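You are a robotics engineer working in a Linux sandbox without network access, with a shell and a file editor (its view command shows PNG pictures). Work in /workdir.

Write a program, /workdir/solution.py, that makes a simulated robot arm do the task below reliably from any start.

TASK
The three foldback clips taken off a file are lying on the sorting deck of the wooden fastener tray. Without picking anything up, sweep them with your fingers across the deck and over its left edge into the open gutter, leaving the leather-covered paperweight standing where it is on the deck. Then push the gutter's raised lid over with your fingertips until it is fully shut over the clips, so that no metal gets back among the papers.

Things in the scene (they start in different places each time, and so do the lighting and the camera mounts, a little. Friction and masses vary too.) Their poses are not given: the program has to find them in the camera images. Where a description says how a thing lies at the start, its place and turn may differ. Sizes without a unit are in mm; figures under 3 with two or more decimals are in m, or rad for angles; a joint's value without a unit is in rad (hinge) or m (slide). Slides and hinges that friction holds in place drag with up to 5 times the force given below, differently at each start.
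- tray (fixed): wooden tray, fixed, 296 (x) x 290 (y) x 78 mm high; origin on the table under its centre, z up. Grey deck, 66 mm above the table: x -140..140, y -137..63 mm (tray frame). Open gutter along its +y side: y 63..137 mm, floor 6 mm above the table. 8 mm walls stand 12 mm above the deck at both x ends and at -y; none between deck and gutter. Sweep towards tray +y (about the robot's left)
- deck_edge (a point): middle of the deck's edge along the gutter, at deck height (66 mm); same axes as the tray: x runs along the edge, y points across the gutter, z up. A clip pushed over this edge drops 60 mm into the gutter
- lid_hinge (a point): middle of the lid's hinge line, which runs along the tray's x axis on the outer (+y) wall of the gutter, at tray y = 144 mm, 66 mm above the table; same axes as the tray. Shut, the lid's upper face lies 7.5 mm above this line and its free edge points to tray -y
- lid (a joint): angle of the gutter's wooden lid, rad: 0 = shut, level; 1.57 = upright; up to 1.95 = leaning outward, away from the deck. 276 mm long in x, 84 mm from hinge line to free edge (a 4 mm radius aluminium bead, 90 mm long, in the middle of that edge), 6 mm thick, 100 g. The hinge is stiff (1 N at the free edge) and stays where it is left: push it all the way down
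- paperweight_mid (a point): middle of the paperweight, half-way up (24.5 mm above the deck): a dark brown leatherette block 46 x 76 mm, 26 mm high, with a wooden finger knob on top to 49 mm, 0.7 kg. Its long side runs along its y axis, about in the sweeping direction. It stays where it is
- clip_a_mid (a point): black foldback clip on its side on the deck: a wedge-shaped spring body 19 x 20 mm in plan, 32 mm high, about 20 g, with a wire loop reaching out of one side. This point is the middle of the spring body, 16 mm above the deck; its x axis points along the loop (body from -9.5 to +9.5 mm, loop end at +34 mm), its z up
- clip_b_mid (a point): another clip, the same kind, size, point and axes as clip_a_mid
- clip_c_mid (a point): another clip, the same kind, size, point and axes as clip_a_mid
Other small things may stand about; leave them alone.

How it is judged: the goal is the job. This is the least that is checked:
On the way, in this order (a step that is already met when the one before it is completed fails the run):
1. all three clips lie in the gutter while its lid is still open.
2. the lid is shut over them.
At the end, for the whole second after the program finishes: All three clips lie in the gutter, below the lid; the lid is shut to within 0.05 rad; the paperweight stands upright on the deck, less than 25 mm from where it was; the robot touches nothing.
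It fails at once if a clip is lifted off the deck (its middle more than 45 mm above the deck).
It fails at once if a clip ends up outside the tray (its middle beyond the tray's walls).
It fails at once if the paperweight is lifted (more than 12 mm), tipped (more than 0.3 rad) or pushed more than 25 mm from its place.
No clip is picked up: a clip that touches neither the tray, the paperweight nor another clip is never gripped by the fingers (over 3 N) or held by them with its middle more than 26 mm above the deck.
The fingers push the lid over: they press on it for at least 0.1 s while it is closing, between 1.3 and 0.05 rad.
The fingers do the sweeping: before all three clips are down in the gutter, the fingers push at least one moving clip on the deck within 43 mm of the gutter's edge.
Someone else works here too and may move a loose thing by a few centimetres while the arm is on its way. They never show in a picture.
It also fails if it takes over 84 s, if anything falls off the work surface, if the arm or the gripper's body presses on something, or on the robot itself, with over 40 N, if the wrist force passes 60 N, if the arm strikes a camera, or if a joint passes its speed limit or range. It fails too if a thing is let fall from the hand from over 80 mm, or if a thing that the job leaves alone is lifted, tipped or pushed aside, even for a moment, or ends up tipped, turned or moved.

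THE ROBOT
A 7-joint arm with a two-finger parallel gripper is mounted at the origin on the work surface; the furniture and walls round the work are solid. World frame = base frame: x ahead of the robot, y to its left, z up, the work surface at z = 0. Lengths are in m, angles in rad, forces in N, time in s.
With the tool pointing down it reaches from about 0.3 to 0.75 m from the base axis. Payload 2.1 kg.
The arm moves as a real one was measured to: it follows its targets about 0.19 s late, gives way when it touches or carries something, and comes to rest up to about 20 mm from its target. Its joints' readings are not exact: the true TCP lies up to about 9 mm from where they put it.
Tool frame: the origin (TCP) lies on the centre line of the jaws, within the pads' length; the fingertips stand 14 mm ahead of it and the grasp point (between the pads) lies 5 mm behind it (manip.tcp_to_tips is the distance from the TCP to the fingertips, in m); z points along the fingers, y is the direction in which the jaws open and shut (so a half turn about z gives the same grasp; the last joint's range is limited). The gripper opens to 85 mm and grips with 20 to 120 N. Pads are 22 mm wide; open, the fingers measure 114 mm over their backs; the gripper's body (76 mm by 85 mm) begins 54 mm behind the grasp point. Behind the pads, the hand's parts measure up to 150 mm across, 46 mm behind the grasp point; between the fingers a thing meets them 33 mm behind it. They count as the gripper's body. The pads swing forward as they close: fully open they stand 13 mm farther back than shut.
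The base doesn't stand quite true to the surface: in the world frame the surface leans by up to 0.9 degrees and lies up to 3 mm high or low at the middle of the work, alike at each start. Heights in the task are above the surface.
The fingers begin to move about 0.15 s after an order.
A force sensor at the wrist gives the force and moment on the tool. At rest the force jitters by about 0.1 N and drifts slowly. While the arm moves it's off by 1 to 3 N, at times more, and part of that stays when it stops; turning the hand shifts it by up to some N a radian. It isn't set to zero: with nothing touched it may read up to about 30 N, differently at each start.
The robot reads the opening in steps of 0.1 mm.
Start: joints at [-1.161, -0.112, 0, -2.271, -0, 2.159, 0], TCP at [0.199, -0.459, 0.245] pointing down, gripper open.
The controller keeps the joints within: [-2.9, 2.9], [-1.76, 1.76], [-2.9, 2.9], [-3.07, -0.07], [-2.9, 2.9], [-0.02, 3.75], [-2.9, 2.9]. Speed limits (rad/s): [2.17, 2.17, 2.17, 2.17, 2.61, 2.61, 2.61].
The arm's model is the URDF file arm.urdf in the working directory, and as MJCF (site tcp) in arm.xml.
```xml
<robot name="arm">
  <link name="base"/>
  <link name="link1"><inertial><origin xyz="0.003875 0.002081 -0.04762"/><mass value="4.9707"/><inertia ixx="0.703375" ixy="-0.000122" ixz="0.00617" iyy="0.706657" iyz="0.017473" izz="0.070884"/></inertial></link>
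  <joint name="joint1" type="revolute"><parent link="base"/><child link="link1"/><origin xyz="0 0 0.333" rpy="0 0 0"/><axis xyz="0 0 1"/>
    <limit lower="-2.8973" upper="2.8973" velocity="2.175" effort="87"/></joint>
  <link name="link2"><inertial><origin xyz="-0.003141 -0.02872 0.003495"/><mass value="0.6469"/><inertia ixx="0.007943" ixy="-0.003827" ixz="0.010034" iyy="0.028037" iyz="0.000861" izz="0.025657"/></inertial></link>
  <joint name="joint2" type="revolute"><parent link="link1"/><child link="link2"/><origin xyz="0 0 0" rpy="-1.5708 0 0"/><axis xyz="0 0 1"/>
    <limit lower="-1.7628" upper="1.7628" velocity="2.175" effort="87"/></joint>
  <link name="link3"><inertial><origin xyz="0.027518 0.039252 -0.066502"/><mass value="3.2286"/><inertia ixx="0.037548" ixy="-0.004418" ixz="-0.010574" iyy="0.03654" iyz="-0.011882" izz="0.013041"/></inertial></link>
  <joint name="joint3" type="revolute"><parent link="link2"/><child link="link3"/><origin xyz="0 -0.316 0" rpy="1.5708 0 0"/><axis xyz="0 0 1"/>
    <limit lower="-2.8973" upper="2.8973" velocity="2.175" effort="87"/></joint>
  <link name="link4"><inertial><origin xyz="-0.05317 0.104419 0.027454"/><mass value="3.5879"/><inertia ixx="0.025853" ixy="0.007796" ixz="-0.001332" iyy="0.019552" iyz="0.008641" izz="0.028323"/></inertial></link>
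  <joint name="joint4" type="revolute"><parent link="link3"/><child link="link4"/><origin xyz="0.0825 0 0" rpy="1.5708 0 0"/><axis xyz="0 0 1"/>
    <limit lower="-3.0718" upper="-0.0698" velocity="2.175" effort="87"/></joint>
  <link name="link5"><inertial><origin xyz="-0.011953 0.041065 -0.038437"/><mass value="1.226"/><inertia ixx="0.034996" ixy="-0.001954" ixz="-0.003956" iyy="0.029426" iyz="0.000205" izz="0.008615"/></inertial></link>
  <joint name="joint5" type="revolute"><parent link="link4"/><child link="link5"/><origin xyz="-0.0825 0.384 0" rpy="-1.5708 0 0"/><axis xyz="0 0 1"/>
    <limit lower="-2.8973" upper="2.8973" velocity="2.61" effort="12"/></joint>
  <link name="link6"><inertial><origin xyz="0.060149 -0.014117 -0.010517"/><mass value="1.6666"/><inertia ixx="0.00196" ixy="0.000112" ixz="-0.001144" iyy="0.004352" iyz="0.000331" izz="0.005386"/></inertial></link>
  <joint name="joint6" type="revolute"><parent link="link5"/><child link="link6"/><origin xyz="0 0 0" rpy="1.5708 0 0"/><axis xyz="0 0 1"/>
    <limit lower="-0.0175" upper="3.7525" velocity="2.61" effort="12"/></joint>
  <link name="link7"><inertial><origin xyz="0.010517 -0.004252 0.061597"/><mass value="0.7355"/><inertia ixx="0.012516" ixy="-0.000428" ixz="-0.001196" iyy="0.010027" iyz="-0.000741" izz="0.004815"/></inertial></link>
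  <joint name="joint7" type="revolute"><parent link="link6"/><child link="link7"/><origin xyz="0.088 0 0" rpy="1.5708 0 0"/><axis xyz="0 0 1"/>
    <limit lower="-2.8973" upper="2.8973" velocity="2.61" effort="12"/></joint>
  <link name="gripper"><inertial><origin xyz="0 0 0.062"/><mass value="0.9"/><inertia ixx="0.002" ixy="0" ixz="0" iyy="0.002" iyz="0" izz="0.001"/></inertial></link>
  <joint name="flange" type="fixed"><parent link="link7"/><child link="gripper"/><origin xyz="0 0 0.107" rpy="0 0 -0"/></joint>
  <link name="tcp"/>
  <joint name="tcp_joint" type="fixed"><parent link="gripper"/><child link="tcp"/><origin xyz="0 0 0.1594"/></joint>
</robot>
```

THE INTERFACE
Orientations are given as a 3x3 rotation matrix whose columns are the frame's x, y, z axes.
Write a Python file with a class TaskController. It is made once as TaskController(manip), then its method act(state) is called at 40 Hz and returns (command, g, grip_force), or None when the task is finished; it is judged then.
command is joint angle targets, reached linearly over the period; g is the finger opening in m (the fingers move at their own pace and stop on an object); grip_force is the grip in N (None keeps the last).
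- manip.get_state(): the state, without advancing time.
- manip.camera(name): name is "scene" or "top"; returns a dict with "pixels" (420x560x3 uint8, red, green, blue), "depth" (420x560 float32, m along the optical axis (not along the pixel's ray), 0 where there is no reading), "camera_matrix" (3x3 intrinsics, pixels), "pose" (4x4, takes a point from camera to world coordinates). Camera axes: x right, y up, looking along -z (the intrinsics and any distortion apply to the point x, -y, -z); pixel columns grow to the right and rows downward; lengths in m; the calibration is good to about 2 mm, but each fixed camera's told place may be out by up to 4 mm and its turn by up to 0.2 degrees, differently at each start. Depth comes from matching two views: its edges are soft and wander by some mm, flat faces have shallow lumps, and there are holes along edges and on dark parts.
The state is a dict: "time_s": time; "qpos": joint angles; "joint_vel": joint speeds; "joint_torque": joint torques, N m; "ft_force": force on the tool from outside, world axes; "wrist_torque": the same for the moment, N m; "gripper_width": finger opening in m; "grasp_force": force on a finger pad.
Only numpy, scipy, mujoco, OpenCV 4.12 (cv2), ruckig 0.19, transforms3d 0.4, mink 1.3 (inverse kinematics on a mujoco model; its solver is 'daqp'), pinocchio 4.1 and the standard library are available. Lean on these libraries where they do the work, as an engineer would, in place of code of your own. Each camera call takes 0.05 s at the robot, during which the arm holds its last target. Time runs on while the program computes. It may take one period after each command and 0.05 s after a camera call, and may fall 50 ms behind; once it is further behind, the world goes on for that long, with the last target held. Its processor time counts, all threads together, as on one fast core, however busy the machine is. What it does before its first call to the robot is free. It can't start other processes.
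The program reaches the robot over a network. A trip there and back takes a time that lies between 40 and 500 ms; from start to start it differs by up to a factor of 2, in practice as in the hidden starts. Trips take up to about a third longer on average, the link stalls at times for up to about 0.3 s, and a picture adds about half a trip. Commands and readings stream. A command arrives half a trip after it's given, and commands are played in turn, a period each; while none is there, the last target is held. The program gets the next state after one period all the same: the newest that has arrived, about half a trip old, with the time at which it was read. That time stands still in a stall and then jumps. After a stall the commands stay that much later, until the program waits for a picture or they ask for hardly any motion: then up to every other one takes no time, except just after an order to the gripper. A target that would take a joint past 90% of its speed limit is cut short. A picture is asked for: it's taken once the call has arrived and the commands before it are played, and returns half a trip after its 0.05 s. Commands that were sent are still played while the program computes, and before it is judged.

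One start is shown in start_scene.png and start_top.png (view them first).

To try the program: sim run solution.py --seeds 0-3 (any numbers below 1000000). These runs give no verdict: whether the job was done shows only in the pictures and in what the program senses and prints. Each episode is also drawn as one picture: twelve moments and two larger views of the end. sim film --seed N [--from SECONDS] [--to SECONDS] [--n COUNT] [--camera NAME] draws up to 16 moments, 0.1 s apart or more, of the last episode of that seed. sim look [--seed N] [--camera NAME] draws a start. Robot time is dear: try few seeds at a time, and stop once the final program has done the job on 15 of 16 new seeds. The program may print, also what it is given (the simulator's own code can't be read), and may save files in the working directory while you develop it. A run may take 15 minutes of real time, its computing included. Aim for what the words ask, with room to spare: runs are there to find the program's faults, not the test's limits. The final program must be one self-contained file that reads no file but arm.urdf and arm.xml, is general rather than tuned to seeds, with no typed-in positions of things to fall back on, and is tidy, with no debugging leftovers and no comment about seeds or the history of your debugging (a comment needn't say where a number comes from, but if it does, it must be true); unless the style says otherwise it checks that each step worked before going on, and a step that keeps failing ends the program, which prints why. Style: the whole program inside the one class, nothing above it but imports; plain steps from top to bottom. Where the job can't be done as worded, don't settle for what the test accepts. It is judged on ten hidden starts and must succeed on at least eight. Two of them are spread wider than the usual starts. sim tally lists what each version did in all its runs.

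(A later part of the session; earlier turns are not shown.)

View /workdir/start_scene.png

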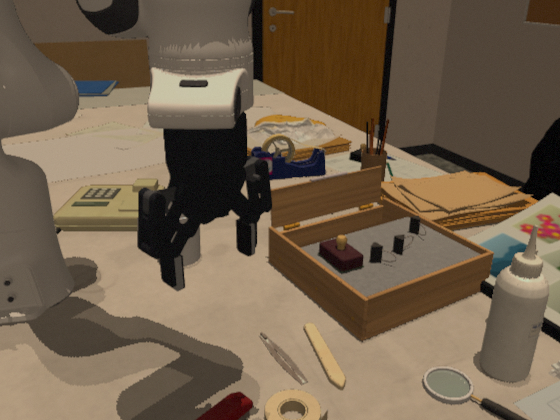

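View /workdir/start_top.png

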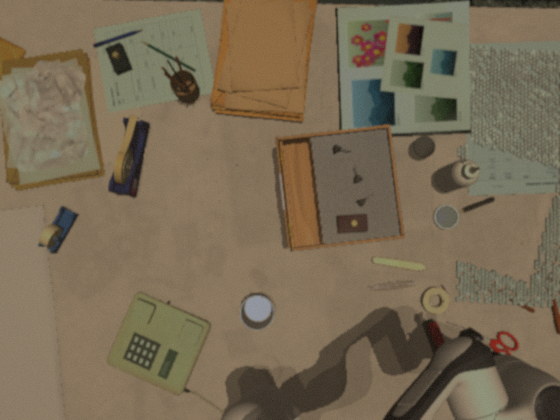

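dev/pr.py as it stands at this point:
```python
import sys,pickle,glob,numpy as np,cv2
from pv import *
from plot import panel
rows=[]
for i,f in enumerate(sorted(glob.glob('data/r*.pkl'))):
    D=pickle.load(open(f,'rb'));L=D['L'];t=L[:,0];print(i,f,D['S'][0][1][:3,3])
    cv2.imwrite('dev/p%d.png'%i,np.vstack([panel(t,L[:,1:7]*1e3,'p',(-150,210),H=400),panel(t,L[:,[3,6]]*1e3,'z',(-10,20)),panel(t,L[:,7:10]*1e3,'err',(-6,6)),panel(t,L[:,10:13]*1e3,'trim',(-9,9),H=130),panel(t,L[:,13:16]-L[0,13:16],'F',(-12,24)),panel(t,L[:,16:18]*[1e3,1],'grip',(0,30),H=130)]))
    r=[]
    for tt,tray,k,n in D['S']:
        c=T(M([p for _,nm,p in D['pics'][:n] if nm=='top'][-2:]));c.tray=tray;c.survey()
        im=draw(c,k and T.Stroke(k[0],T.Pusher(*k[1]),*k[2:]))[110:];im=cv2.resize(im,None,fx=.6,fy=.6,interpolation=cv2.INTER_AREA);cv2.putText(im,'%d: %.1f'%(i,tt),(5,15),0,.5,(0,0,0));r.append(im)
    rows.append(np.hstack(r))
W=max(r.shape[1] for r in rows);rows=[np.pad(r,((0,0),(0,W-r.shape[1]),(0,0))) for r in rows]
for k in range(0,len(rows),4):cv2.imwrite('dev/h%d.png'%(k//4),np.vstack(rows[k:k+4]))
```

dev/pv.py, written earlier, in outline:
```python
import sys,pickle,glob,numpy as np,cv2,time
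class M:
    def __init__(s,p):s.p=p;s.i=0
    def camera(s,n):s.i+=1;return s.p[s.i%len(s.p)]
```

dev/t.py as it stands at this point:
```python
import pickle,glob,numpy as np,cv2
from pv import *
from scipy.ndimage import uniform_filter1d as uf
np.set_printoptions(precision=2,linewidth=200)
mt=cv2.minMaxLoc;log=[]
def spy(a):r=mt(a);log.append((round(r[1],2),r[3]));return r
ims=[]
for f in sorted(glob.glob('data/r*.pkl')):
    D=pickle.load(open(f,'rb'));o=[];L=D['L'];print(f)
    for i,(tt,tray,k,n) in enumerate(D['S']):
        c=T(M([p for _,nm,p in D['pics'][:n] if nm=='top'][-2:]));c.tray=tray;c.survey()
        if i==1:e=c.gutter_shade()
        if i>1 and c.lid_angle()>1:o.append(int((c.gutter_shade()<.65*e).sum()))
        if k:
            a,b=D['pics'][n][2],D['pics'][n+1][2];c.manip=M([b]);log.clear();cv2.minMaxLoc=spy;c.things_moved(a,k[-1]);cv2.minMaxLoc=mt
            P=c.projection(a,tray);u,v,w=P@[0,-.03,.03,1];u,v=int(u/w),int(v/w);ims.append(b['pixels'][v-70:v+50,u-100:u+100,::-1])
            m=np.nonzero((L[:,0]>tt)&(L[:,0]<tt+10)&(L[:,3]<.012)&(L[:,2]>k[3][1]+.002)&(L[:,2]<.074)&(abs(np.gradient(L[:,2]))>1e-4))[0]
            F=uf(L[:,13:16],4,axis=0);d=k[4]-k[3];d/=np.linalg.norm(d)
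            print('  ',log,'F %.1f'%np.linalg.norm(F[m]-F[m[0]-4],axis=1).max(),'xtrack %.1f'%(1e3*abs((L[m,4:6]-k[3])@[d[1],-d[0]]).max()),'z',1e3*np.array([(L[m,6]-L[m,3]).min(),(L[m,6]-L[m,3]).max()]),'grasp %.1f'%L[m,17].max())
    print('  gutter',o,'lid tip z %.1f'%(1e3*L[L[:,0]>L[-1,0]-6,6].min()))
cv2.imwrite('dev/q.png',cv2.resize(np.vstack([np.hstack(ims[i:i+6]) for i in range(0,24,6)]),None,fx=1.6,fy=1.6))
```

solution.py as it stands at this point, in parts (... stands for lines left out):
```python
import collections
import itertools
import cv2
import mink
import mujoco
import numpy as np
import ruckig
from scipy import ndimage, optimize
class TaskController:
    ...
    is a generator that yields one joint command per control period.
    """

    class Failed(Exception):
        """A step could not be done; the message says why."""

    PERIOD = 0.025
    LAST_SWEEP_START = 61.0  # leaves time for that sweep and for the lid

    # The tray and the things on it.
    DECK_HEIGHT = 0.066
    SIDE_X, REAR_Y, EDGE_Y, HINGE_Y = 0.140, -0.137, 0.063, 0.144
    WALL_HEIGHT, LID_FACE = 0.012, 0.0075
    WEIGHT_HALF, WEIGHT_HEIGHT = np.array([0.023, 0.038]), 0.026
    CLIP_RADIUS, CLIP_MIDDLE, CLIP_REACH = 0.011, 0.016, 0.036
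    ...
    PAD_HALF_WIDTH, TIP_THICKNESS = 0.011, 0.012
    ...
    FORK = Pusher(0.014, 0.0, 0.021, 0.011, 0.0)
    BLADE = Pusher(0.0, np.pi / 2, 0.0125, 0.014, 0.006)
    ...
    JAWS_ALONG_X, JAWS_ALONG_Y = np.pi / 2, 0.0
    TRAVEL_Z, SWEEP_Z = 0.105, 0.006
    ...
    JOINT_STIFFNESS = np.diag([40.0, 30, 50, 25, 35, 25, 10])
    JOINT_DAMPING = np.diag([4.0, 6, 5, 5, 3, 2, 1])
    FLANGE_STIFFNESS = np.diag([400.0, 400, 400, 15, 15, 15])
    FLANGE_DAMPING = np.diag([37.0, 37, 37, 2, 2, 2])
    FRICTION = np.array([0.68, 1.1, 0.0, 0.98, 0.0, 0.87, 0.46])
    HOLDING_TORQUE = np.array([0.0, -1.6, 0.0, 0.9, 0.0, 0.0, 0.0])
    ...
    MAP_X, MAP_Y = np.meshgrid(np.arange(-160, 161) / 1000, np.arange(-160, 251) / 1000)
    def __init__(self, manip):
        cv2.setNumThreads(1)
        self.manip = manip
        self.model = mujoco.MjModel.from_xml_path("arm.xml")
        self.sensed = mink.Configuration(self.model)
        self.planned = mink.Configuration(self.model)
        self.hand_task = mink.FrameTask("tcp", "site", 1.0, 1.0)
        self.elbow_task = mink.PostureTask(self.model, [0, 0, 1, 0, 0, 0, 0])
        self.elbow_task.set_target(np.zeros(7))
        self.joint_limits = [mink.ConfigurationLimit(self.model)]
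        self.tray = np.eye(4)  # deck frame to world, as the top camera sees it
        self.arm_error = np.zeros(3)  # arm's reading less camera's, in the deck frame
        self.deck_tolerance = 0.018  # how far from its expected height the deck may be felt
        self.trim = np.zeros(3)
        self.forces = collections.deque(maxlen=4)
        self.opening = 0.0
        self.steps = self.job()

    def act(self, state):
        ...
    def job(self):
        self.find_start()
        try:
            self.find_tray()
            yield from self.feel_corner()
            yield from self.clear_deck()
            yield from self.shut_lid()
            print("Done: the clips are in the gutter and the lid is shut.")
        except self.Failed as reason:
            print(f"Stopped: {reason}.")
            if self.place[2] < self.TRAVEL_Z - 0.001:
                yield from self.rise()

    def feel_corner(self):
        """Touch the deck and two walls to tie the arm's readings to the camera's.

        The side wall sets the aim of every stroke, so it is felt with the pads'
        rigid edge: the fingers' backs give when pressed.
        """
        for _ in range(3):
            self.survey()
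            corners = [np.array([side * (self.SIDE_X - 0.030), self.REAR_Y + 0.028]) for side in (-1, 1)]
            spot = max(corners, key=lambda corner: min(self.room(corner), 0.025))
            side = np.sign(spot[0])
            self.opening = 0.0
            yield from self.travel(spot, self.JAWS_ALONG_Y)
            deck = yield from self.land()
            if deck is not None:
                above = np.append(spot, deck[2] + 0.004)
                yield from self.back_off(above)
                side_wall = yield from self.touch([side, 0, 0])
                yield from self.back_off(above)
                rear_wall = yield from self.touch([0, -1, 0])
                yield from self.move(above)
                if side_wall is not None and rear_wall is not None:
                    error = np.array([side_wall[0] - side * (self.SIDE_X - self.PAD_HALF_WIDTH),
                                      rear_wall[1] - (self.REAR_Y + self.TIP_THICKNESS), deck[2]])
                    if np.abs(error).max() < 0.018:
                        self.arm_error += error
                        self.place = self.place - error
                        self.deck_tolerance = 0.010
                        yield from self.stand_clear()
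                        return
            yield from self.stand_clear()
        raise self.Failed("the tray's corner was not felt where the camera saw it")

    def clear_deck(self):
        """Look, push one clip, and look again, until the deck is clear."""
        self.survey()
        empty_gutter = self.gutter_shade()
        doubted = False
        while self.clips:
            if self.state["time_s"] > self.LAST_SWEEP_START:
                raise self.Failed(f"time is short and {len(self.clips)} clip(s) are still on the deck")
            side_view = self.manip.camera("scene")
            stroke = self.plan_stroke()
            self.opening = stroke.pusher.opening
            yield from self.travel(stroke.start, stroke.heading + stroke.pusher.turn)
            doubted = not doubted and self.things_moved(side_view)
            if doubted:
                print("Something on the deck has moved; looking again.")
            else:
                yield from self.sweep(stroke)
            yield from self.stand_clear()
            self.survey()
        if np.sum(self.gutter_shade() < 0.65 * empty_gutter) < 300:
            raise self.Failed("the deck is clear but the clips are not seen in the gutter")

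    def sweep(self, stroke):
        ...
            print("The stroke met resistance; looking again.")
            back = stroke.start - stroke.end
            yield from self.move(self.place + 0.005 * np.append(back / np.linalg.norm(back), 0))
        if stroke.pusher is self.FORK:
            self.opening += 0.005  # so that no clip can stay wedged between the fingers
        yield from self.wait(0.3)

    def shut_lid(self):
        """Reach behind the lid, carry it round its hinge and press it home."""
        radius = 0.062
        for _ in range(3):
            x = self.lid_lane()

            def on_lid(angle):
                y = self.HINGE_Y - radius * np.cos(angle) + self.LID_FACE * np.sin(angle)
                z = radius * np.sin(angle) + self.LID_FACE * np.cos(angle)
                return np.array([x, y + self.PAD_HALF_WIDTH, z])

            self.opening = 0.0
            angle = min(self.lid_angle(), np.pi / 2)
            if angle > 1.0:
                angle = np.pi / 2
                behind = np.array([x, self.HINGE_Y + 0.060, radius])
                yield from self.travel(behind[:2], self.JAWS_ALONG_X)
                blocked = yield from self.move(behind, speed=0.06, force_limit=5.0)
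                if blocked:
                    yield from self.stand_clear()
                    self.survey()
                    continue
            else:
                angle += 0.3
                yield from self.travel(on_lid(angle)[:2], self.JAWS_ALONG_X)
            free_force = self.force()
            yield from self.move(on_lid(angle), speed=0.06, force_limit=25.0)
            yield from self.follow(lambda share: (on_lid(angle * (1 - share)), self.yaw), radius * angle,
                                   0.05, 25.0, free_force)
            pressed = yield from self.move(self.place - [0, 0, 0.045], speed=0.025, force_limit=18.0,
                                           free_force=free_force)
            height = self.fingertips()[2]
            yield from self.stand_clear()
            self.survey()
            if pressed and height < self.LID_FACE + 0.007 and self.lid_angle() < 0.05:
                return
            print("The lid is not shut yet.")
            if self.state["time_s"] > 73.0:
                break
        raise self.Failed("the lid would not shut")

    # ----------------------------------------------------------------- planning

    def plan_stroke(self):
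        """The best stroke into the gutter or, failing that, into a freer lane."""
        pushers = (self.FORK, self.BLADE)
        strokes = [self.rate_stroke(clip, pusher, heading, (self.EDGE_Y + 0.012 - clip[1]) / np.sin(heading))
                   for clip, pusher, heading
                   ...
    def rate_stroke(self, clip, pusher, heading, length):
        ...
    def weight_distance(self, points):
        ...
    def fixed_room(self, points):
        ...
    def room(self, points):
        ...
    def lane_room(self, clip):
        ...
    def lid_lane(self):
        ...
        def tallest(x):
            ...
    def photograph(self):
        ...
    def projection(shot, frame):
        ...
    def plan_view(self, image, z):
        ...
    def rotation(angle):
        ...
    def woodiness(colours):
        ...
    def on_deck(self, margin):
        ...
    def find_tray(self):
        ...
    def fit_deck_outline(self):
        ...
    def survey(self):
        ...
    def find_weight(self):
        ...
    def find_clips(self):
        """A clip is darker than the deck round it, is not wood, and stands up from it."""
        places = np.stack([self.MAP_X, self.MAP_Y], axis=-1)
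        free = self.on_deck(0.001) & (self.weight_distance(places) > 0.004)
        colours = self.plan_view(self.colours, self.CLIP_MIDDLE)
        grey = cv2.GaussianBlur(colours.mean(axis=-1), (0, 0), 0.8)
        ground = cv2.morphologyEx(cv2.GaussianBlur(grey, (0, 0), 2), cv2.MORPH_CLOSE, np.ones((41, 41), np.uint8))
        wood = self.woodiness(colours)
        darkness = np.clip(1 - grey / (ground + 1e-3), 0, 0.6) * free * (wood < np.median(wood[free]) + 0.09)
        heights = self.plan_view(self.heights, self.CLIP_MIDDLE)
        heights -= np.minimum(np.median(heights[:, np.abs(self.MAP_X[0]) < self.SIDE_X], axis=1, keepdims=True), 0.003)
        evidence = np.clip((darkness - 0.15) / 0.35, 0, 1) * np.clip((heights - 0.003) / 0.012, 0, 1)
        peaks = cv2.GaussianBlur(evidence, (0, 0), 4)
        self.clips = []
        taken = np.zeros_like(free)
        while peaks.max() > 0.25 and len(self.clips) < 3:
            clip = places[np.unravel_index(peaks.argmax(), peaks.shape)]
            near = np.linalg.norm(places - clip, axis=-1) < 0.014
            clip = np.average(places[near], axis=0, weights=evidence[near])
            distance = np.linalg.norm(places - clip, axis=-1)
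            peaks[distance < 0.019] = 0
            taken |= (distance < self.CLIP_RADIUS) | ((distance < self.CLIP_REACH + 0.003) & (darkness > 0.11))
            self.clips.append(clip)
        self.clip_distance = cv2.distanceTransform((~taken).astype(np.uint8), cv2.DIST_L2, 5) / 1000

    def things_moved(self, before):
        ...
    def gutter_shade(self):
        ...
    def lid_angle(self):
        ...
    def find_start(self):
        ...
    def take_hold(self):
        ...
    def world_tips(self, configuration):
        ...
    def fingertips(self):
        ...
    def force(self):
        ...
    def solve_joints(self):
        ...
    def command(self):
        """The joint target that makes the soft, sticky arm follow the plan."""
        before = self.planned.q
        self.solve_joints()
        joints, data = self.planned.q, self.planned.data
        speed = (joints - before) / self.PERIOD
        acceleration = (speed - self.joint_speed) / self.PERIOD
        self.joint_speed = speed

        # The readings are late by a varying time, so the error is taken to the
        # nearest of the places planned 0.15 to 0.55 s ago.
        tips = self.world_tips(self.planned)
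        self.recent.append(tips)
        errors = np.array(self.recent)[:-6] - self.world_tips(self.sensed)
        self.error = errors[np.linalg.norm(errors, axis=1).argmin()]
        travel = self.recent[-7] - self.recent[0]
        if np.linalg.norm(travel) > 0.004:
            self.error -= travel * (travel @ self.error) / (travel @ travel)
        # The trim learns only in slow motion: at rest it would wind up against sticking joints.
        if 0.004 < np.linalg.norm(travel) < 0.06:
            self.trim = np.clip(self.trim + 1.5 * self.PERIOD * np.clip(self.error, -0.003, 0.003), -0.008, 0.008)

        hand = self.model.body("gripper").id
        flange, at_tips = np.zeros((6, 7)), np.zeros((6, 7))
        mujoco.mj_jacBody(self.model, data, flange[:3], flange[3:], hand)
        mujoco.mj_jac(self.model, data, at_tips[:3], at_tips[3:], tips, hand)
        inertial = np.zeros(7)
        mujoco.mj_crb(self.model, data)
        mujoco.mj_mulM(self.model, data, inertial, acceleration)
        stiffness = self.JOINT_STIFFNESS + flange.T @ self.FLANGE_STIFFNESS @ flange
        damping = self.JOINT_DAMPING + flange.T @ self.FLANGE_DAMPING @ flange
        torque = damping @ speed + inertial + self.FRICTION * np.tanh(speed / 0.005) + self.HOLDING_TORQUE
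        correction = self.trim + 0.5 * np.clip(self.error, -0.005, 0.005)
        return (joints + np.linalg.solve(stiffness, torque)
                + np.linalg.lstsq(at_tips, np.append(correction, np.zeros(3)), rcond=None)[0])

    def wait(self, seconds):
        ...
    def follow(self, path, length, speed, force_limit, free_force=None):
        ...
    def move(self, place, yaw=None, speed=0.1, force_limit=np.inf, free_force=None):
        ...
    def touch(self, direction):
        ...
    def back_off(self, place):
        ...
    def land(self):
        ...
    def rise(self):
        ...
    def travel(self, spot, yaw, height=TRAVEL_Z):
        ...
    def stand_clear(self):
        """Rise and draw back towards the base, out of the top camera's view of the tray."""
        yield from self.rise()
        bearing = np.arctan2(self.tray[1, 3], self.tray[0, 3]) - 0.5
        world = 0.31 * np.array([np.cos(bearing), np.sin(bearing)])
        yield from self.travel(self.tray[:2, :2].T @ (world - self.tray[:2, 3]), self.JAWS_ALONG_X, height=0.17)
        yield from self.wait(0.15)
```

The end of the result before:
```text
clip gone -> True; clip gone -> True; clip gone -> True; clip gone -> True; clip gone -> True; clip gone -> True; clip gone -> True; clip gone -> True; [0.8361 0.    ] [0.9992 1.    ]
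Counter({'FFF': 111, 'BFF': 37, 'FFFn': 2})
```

```bash
cd /workdir; sed -i 's/c.things_moved(a,k\[-1\])/c.things_moved(a)/' dev/t.py; cat > dev/fault.txt <<'E'

Logged=TaskController
class TaskController(Logged):
    n=0;cut=False
    def plan_stroke(s):
        s.n+=1
        if s.n>1 or MODE=='lid':return super().plan_stroke()
        if MODE=='miss':
            k=Base.plan_stroke(s);d=np.array([.017*np.sign(k.start[0]-s.weight_place[0]),0]);k=k._replace(start=k.start+d,end=k.end+d)
        else:
            if MODE=='weight':
                c=min(s.clips,key=lambda c:s.weight_distance(c));sg=np.sign(s.weight_place[0]-c[0]);L=s.weight_distance(c)-.014
            else:
                c=max(s.clips,key=lambda c:abs(c[0]));sg=np.sign(c[0]);L=.14-abs(c[0])-.013
            a=np.array([sg,0.]);k=s.Stroke(0,s.FORK,np.arctan2(0,sg),c-.03*a,c+(L-.019)*a)
        s.S[-1][2]=(k.score,tuple(k.pusher),*k[2:]);print('   FAULT',k);return k
    def follow(s,path,length,speed,fl,ff=None):
        if MODE=='lid' and fl==25. and ff is not None and not s.cut:
            s.cut=True;r=yield from super().follow(lambda u:path(.55*u),length*.55,speed,fl,ff);s.skip=True;return r
        if getattr(s,'skip',False):s.skip=False;return False
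        return (yield from super().follow(path,length,speed,fl,ff))
E
mv data/r*.pkl data/old/
for p in weight:3 wall:7 miss:4 lid:8; do m=${p%:*}; (cat solution.py dev/wrap.txt; echo "MODE='$m'"; cat dev/fault.txt) > dev/f_$m.py; sim run dev/f_$m.py --seeds ${p#*:} | grep -v touch; done; python dev/pr.py
```

View /workdir/dev/h0.png

```text
seed 3: ran (65.23 s)
  peaks (forces smoothed over 0.04 s; joint_speed as a share of its limit): {'wrist_N': 23.64, 'joint_speed': 0.59}
  printed:
    tray [ 512.1 -180.8   70.4] 2.0
    0.0 w [-28.7 -59. ] clips [  94.9   -3.2   39.3  -43.7 -102.7  -21.1] lid 1.571
    arm_error [ 1.1 -0.7  4.7]
    11.5 w [-28.7 -58.9] clips [  94.8   -3.4 -102.8  -20.9   38.9  -44.4] lid 1.571
       FAULT Stroke(score=0, pusher=Pusher(opening=0.014, turn=0.0, half_width=0.021, half_depth=0.011, cost=0.0), heading=np.float64(3.141592653589793), start=array([ 0.1, -0. ]), end=array([ 0., -0.]))
    21.5 w [-28.7 -58.9] clips [  94.5   -3.1   14.6  -43.4 -102.4  -21.3] lid 1.571
       stroke 0.014 90.0 [ 94.5 -60.1] [94.5 75. ]
    32.1 w [-28.7 -59. ] clips [  14.6  -43.4 -102.4  -20.4] lid 1.571
       stroke 0.014 90.0 [-102.4  -77.4] [-102.4   75. ]
    42.3 w [-28.9 -58.8] clips [ 14.7 -43.7] lid 1.571
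       stroke 0.0 90.0 [  20.7 -103.7] [20.7 75. ]
    53.8 w [-28.6 -58.9] clips [] lid 1.571
    63.4 w [-28.8 -58.9] clips [] lid -0.028
    Done: the clips are in the gutter and the lid is shut.
seed 3 drawn, picture: /workdir/pics/film_22_3.png
1 run
seed 7: ran (62.21 s)
  peaks (forces smoothed over 0.04 s; joint_speed as a share of its limit): {'wrist_N': 22.46, 'joint_speed': 0.56}
  printed:
    tray [560.3  33.1  72. ] -6.2
    0.0 w [-28.8 -50.3] clips [ 74.9 -18.8  19.9 -25.  -84.9  -2.9] lid 1.571
    arm_error [ 2.4 -2.6 -0.2]
    11.9 w [-28.8 -50.4] clips [ 74.4 -18.4  20.6 -25.3 -85.3  -3.4] lid 1.571
       FAULT Stroke(score=0, pusher=Pusher(opening=0.014, turn=0.0, half_width=0.021, half_depth=0.011, cost=0.0), heading=np.float64(3.141592653589793), start=array([-0.1, -0. ]), end=array([-0.1, -0. ]))
    Something lay under the fingers; looking again.
    18.9 w [-28.5 -50.4] clips [ 74.5 -18.5  20.2 -25.  -84.9  -2.8] lid 1.571
       stroke 0.014 90.0 [ 74.5 -75.5] [74.5 75. ]
    29.6 w [-28.3 -50.5] clips [ 20.  -24.  -84.8  -3.1] lid 1.571
       stroke 0.014 90.0 [-86.8 -60.1] [-86.8  75. ]
    39.4 w [-28.6 -50.5] clips [ 20.2 -24. ] lid 1.571
       stroke 0.014 95.0 [ 29.1 -80.4] [15.5 75.3]
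    50.3 w [-28.4 -50.3] clips [] lid 1.571
    60.4 w [-28.6 -50.4] clips [] lid -0.015
    Done: the clips are in the gutter and the lid is shut.
seed 7 drawn, picture: /workdir/pics/film_23_7.png
1 run
seed 4: ran (55.12 s)
  peaks (forces smoothed over 0.04 s; joint_speed as a share of its limit): {'wrist_N': 22.81, 'joint_speed': 0.57}
  printed:
    tray [553.2 -99.2  67.6] -9.8
    0.0 w [ 32.9 -25. ] clips [-25.9 -33.8  90.5   4.3 -99.9 -22. ] lid 1.571
    arm_error [ 8.3 -4.   6.1]
    11.6 w [ 32.9 -24.8] clips [  89.6    3.8  -25.   -33.8 -100.2  -21.9] lid 1.571
       FAULT Stroke(score=np.float64(0.02228), pusher=Pusher(opening=0.014, turn=0.0, half_width=0.021, half_depth=0.011, cost=0.0), heading=np.float64(1.5707963267948966), start=array([-0. , -0.1]), end=array([-0. ,  0.1]))
    22.2 w [ 32.8 -25. ] clips [  89.6    3.6 -100.2  -22. ] lid 1.571
       stroke 0.014 90.0 [-100.2  -79. ] [-100.2   75. ]
    32.4 w [ 32.8 -24.8] clips [90.2  4.4] lid 1.571
       stroke 0.014 90.0 [ 90.2 -52.6] [90.2 75. ]
    43.2 w [ 32.9 -24.8] clips [] lid 1.571
    53.4 w [ 32.9 -24.9] clips [] lid -0.028
    Done: the clips are in the gutter and the lid is shut.
seed 4 drawn, picture: /workdir/pics/film_24_4.png
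1 run
seed 8: ran (64.9 s)
  peaks (forces smoothed over 0.04 s; joint_speed as a share of its limit): {'wrist_N': 22.96, 'joint_speed': 0.66}
  printed:
    tray [599.7 136.1  69.3] 6.5
    0.0 w [-37.5 -50.8] clips [  21.2  -20.7   74.1  -23.  -102.6   -3. ] lid 1.571
    arm_error [ 5.  -2.2  2.3]
    12.1 w [-37.4 -50.5] clips [  74.6  -24.1   20.9  -21.3 -102.3   -3.5] lid 1.571
       stroke 0.014 90.0 [ 74.6 -81.1] [74.6 75. ]
    23.3 w [-37.4 -50.9] clips [  21.4  -20.8 -101.8   -2.8] lid 1.571
       stroke 0.014 90.0 [ 21.4 -77.8] [21.4 75. ]
    34.3 w [-37.5 -50.7] clips [-102.4   -3.8] lid 1.571
       stroke 0.014 90.0 [-102.4  -60.8] [-102.4   75. ]
    44.3 w [-37.2 -51. ] clips [] lid 1.571
    52.4 w [-37.6 -50.6] clips [] lid 1.571
    The lid is not shut yet.
    63.1 w [-37.6 -50.7] clips [] lid -0.025
    Done: the clips are in the gutter and the lid is shut.
seed 8 drawn, picture: /workdir/pics/film_25_8.png
1 run
0 data/r1799221732918169110.pkl [ 0.5121 -0.1808  0.0704]
1 data/r1799221855699551823.pkl [0.5603 0.0331 0.072 ]
2 data/r1799221968126432057.pkl [ 0.5532 -0.0992  0.0676]
3 data/r1799222101019465375.pkl [0.5997 0.1361 0.0693]
```

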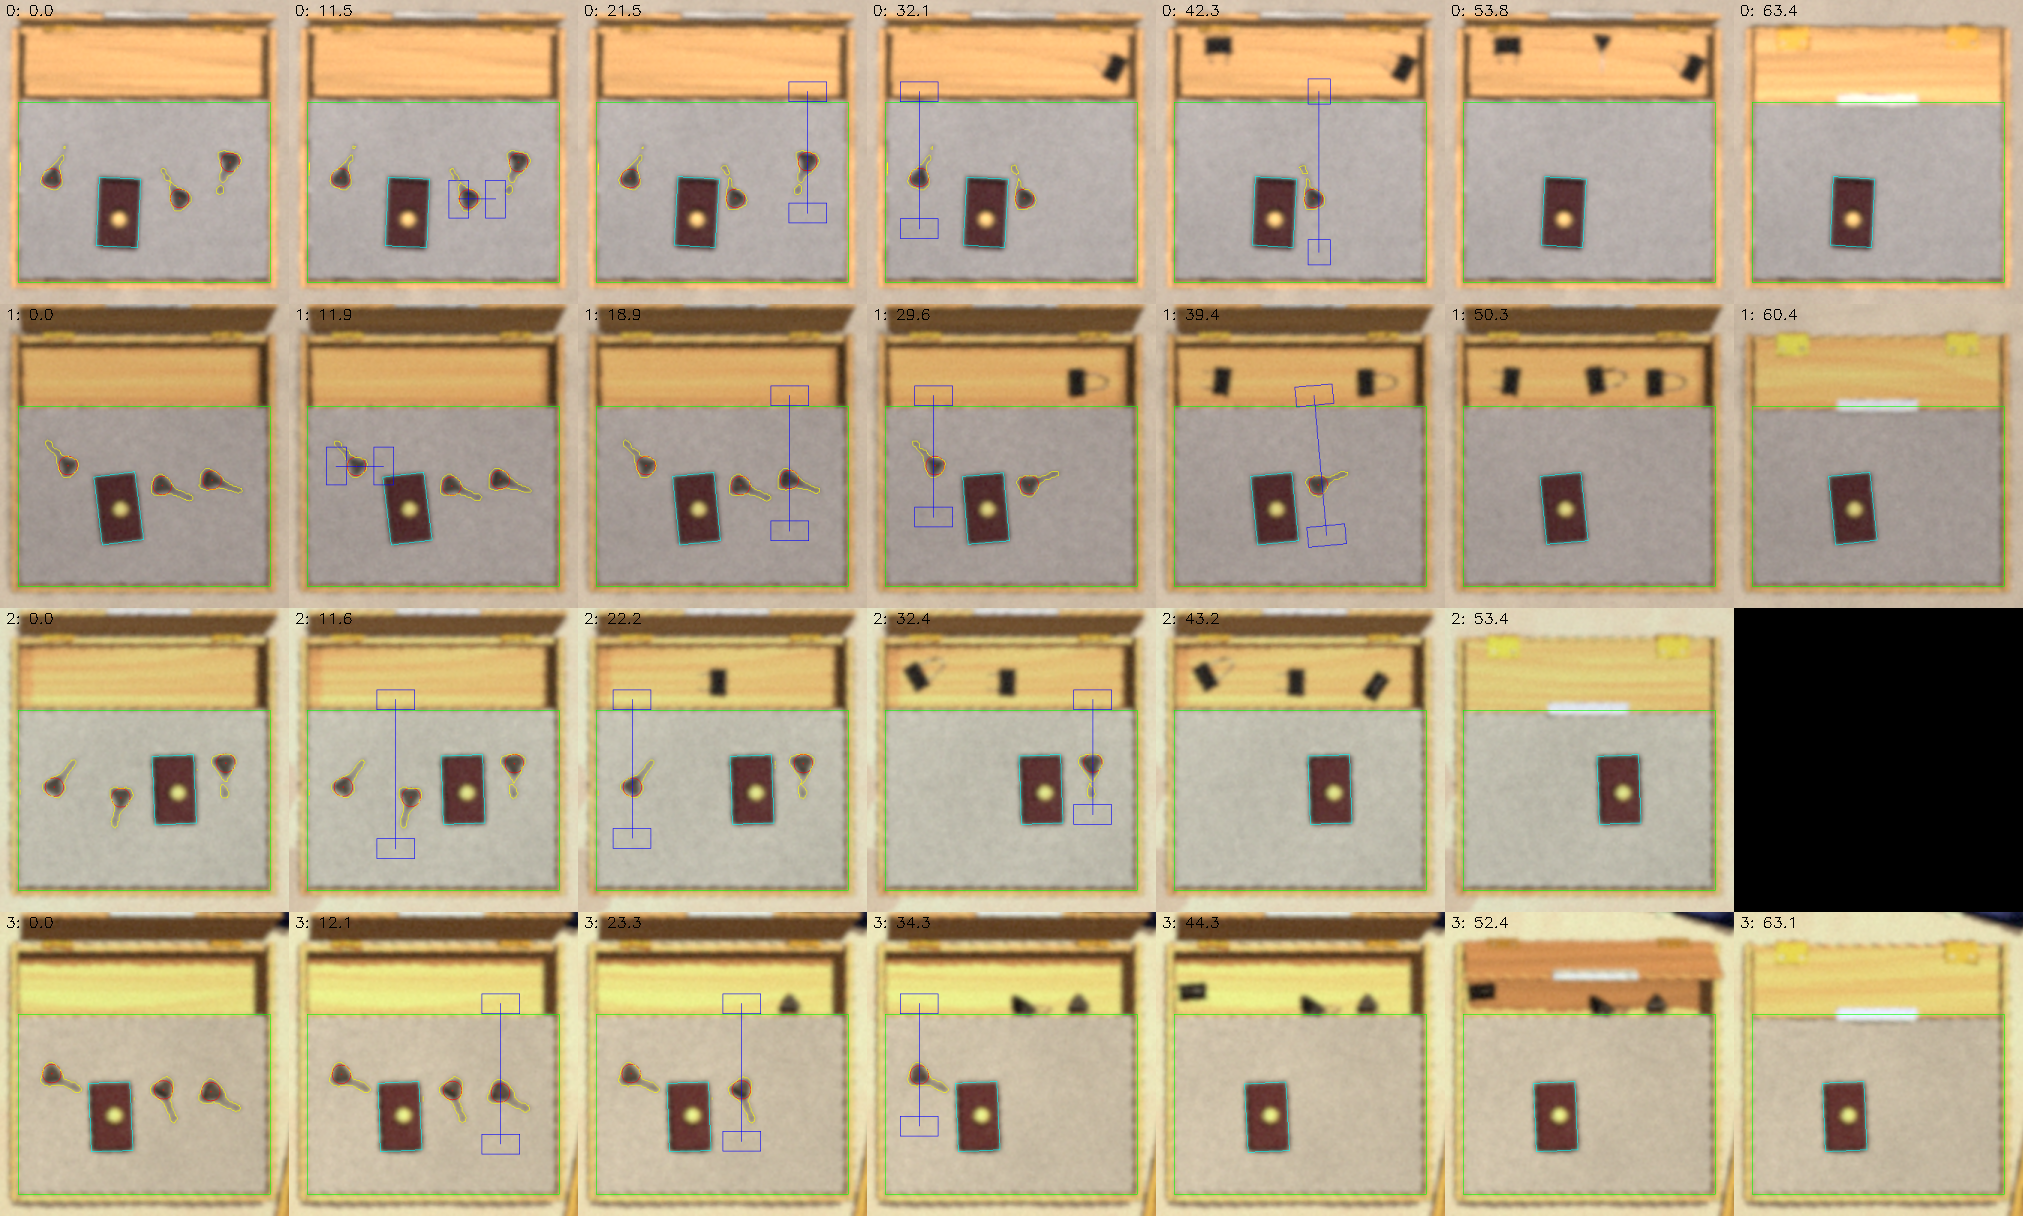

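```bash
cd /workdir; python - <<'E'
s=open('solution.py').read()
def R(a,b):
    global s
    assert s.count(a)==1,a
    s=s.replace(a,b)
a=s.index('    def shut_lid');b=s.index("    # ----------------------------------------------------------------- planning")
s=s[:a]+'''    def shut_lid(self):
        """Push the lid over, and push again if it is not both felt and seen to be shut."""
        while self.state["time_s"] < self.LAST_LID_START:
            felt_shut = yield from self.push_lid(self.lid_lane())
            yield from self.stand_clear()
            self.survey()
            if felt_shut and self.lid_angle() < 0.05:
                return
            print("The lid is not shut yet.")
        raise self.Failed("the lid would not shut in the time left")

    def push_lid(self, x):
        """Reach behind the lid, carry it round its hinge and press it. True if it lies flat."""
        radius = 0.062

        def arc(share):
            angle = np.pi / 2 * (1 - share)
            y = self.HINGE_Y - radius * np.cos(angle) + self.LID_FACE * np.sin(angle)
            z = radius * np.sin(angle) + self.LID_FACE * np.cos(angle)
            return np.array([x, y + self.PAD_HALF_WIDTH, z]), self.yaw

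        self.opening = 0.0
        behind = np.array([x, self.HINGE_Y + 0.060, radius])  # clear of the lid at its widest
        yield from self.travel(behind[:2], self.JAWS_ALONG_X)
        if (yield from self.move(behind, speed=0.06, force_limit=6.0)):
            return False
        free_force = self.force()
        if (yield from self.move(arc(0)[0], speed=0.06, force_limit=25.0)):
            return False
        yield from self.follow(arc, radius * np.pi / 2, 0.05, 25.0, free_force)
        pressed = yield from self.move(self.place - [0, 0, 0.045], speed=0.025, force_limit=18.0,
                                       free_force=free_force)
        return pressed and self.fingertips()[2] < self.LID_FACE + 0.005

'''+s[b:]
R("    LAST_SWEEP_START = 61.0  # leaves time for that sweep and for the lid\n","    LAST_SWEEP_START, LAST_LID_START = 62.0, 73.0  # a sweep or a push of the lid takes about 11 s\n")
s=s.replace("self.error","error")
R("np.clip((heights - 0.003) / 0.012, 0, 1)\n","np.clip((heights - 0.003) / 0.012, 0, 1)\n        evidence[heights > 0.06] = 0\n")
R("self.tray[0, 3]) - 0.5\n","self.tray[0, 3]) - 0.6\n")
R("        doubted = False\n","        doubted = False  # never twice running, so that a shadow cannot hold up the work\n")
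R('''        self.opening = 0.0
        self.steps''','''        self.opening = 0.0
        self.place, self.yaw = None, None  # the planned fingertip place and turn of the hand
        self.steps''')
open('solution.py','w').write(s)
E
cat > dev/st.py <<'E'
import pickle,glob,numpy as np,cv2
from pv import *
r=np.random.default_rng(0);mt=cv2.minMaxLoc;sc=[]
def spy(a):q=mt(a);sc.append(q[1]);return q
gb=cv2.GaussianBlur;pk=[]
def spyg(a,k,s):
    o=gb(a,k,s)
    if s==4:pk.append((o.copy(),o))
    return o
cv2.GaussianBlur=spyg;cv2.minMaxLoc=spy
def run(p,tray=None):
    c=T(M(p));c.place=np.zeros(3);c.yaw=0;sc.clear()
    if tray is None:c.find_tray()
    else:c.tray=tray
    c.survey();a,b=pk[-1];pk.clear();return c,max(sc,default=9),min([a[int(round(k[1]*1000+160)),int(round(k[0]*1000+160))] for k in c.clips],default=9),b.max()
S=[];R=[]
for f in sorted(glob.glob('data/old/r*.pkl')+glob.glob('data/r*.pkl')):
    D=pickle.load(open(f,'rb'))
    for i,(tt,tray,k,n) in enumerate(D['S']):
        p=[p for _,nm,p in D['pics'][:n] if nm=='top'][-2:];c,s,lo,hi=run(p,None if i==0 else tray);R.append((s,lo,hi))
        if i==0:S.append((p,c))
R=np.array(R);print('tray score min',R[:,0].min(),'true peak min',R[:,1].min(),'false peak max',np.sort(R[:,2])[-4:])
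E=[]
for p,c0 in S:
  for k in range(6):
    g=r.choice([.45,.6,1.5,1.8])*r.uniform(.85,1.15,3);v,u=np.mgrid[:420,:560];a=r.uniform(0,6.3);P=c0.projection(p[0],c0.tray)[:,3];sh=gb(np.where((u-P[0]/P[2])*np.cos(a)+(v-P[1]/P[2])*np.sin(a)>r.uniform(-30,30),.55,1.),(0,0),1)[...,None] if k%2 else 1
    q=[dict(x,pixels=np.clip(x['pixels']*g*sh+r.normal(0,2,(420,560,3)),0,255).astype('u1')) for x in p]
    try:c,s,lo,hi=run(q)
    except T.Failed as e:print('FAIL',g,k,e);continue
    if len(c.clips)!=3:print('count',len(c.clips),g,k);continue
    E.append([1e3*np.abs(c.tray-c0.tray)[:2,3].max(),1e3*np.abs(c.weight_place-c0.weight_place).max(),1e3*max(min(np.linalg.norm(a-b) for b in c.clips) for a in c0.clips),lo,hi])
E=np.array(E);print(len(E),E.max(0),E.min(0),np.median(E,0))
E
python dev/st.py
```

```text
tray score min 0.901979923248291 true peak min 0.6592022180557251 false peak max [0.0658 0.069  0.0709 0.0759]
count 2 [0.474  0.475  0.4138] 1
89 [0.474  0.6488 2.862  0.8807 0.0728] [0.0036 0.0211 0.0178 0.469  0.0142] [0.0726 0.2148 0.1701 0.8255 0.0401]
```

```bash
cd /workdir; python - <<'E'
s=open('solution.py').read()
def R(a,b):
    global s
    assert s.count(a)==1,a
    s=s.replace(a,b)
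R('''            self.find_tray()
            yield from self.feel_corner()
''','''            self.find_tray()
            self.survey()
            weight_at_first = self.weight_place
            yield from self.feel_corner()
''')
R('''            print("Done: the clips are in the gutter and the lid is shut.")
''','''            shift = 1000 * np.linalg.norm(self.weight_place - weight_at_first)
            print(f"Done: the clips are in the gutter, the lid is shut, and the paperweight has moved {shift:.0f} mm.")
''')
R('''        for _ in range(3):
            self.survey()
            corners''','''        for _ in range(3):
            corners''')
R('''                        yield from self.stand_clear()
                        return
            yield from self.stand_clear()
''','''                        yield from self.stand_clear()
                        return
            print("The corner was not felt where expected; looking again.")
            yield from self.stand_clear()
            self.survey()
''')
open('solution.py','w').write(s)
E
sim run solution.py --seeds 101-108
```

```text
seed 101: ran (55.93 s)
  peaks (forces smoothed over 0.04 s; joint_speed as a share of its limit): {'wrist_N': 20.63, 'joint_speed': 0.6}
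  printed:
    Done: the clips are in the gutter, the lid is shut, and the paperweight has moved 0 mm.
seed 102: ran (55.85 s)
  peaks (forces smoothed over 0.04 s; joint_speed as a share of its limit): {'wrist_N': 20.3, 'joint_speed': 0.57}
  printed:
    Done: the clips are in the gutter, the lid is shut, and the paperweight has moved 0 mm.
seed 103: ran (58.26 s)
  peaks (forces smoothed over 0.04 s; joint_speed as a share of its limit): {'wrist_N': 24.19, 'joint_speed': 0.67}
  printed:
    Done: the clips are in the gutter, the lid is shut, and the paperweight has moved 0 mm.
seed 104: ran (54.29 s)
  peaks (forces smoothed over 0.04 s; joint_speed as a share of its limit): {'wrist_N': 20.66, 'joint_speed': 0.58}
  printed:
    Done: the clips are in the gutter, the lid is shut, and the paperweight has moved 0 mm.
seed 105: ran (68.17 s)
  peaks (forces smoothed over 0.04 s; joint_speed as a share of its limit): {'wrist_N': 20.63, 'joint_speed': 0.57}
  printed:
    Done: the clips are in the gutter, the lid is shut, and the paperweight has moved 0 mm.
seed 106: ran (54.44 s)
  peaks (forces smoothed over 0.04 s; joint_speed as a share of its limit): {'wrist_N': 20.74, 'joint_speed': 0.54}
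  printed:
    Done: the clips are in the gutter, the lid is shut, and the paperweight has moved 0 mm.
seed 107: ran (56.73 s)
  peaks (forces smoothed over 0.04 s; joint_speed as a share of its limit): {'wrist_N': 22.09, 'joint_speed': 0.67}
  printed:
    Done: the clips are in the gutter, the lid is shut, and the paperweight has moved 0 mm.
seed 108: ran (54.13 s)
  peaks (forces smoothed over 0.04 s; joint_speed as a share of its limit): {'wrist_N': 21.66, 'joint_speed': 0.55}
  printed:
    Done: the clips are in the gutter, the lid is shut, and the paperweight has moved 0 mm.
seed 101 drawn, picture: /workdir/pics/film_33_101.png
seed 102 drawn, picture: /workdir/pics/film_33_102.png
seed 103 drawn, picture: /workdir/pics/film_33_103.png
seed 104 drawn, picture: /workdir/pics/film_33_104.png
seed 105 drawn, picture: /workdir/pics/film_33_105.png
seed 106 drawn, picture: /workdir/pics/film_33_106.png
seed 107 drawn, picture: /workdir/pics/film_33_107.png
seed 108 drawn, picture: /workdir/pics/film_33_108.png
8 run
```

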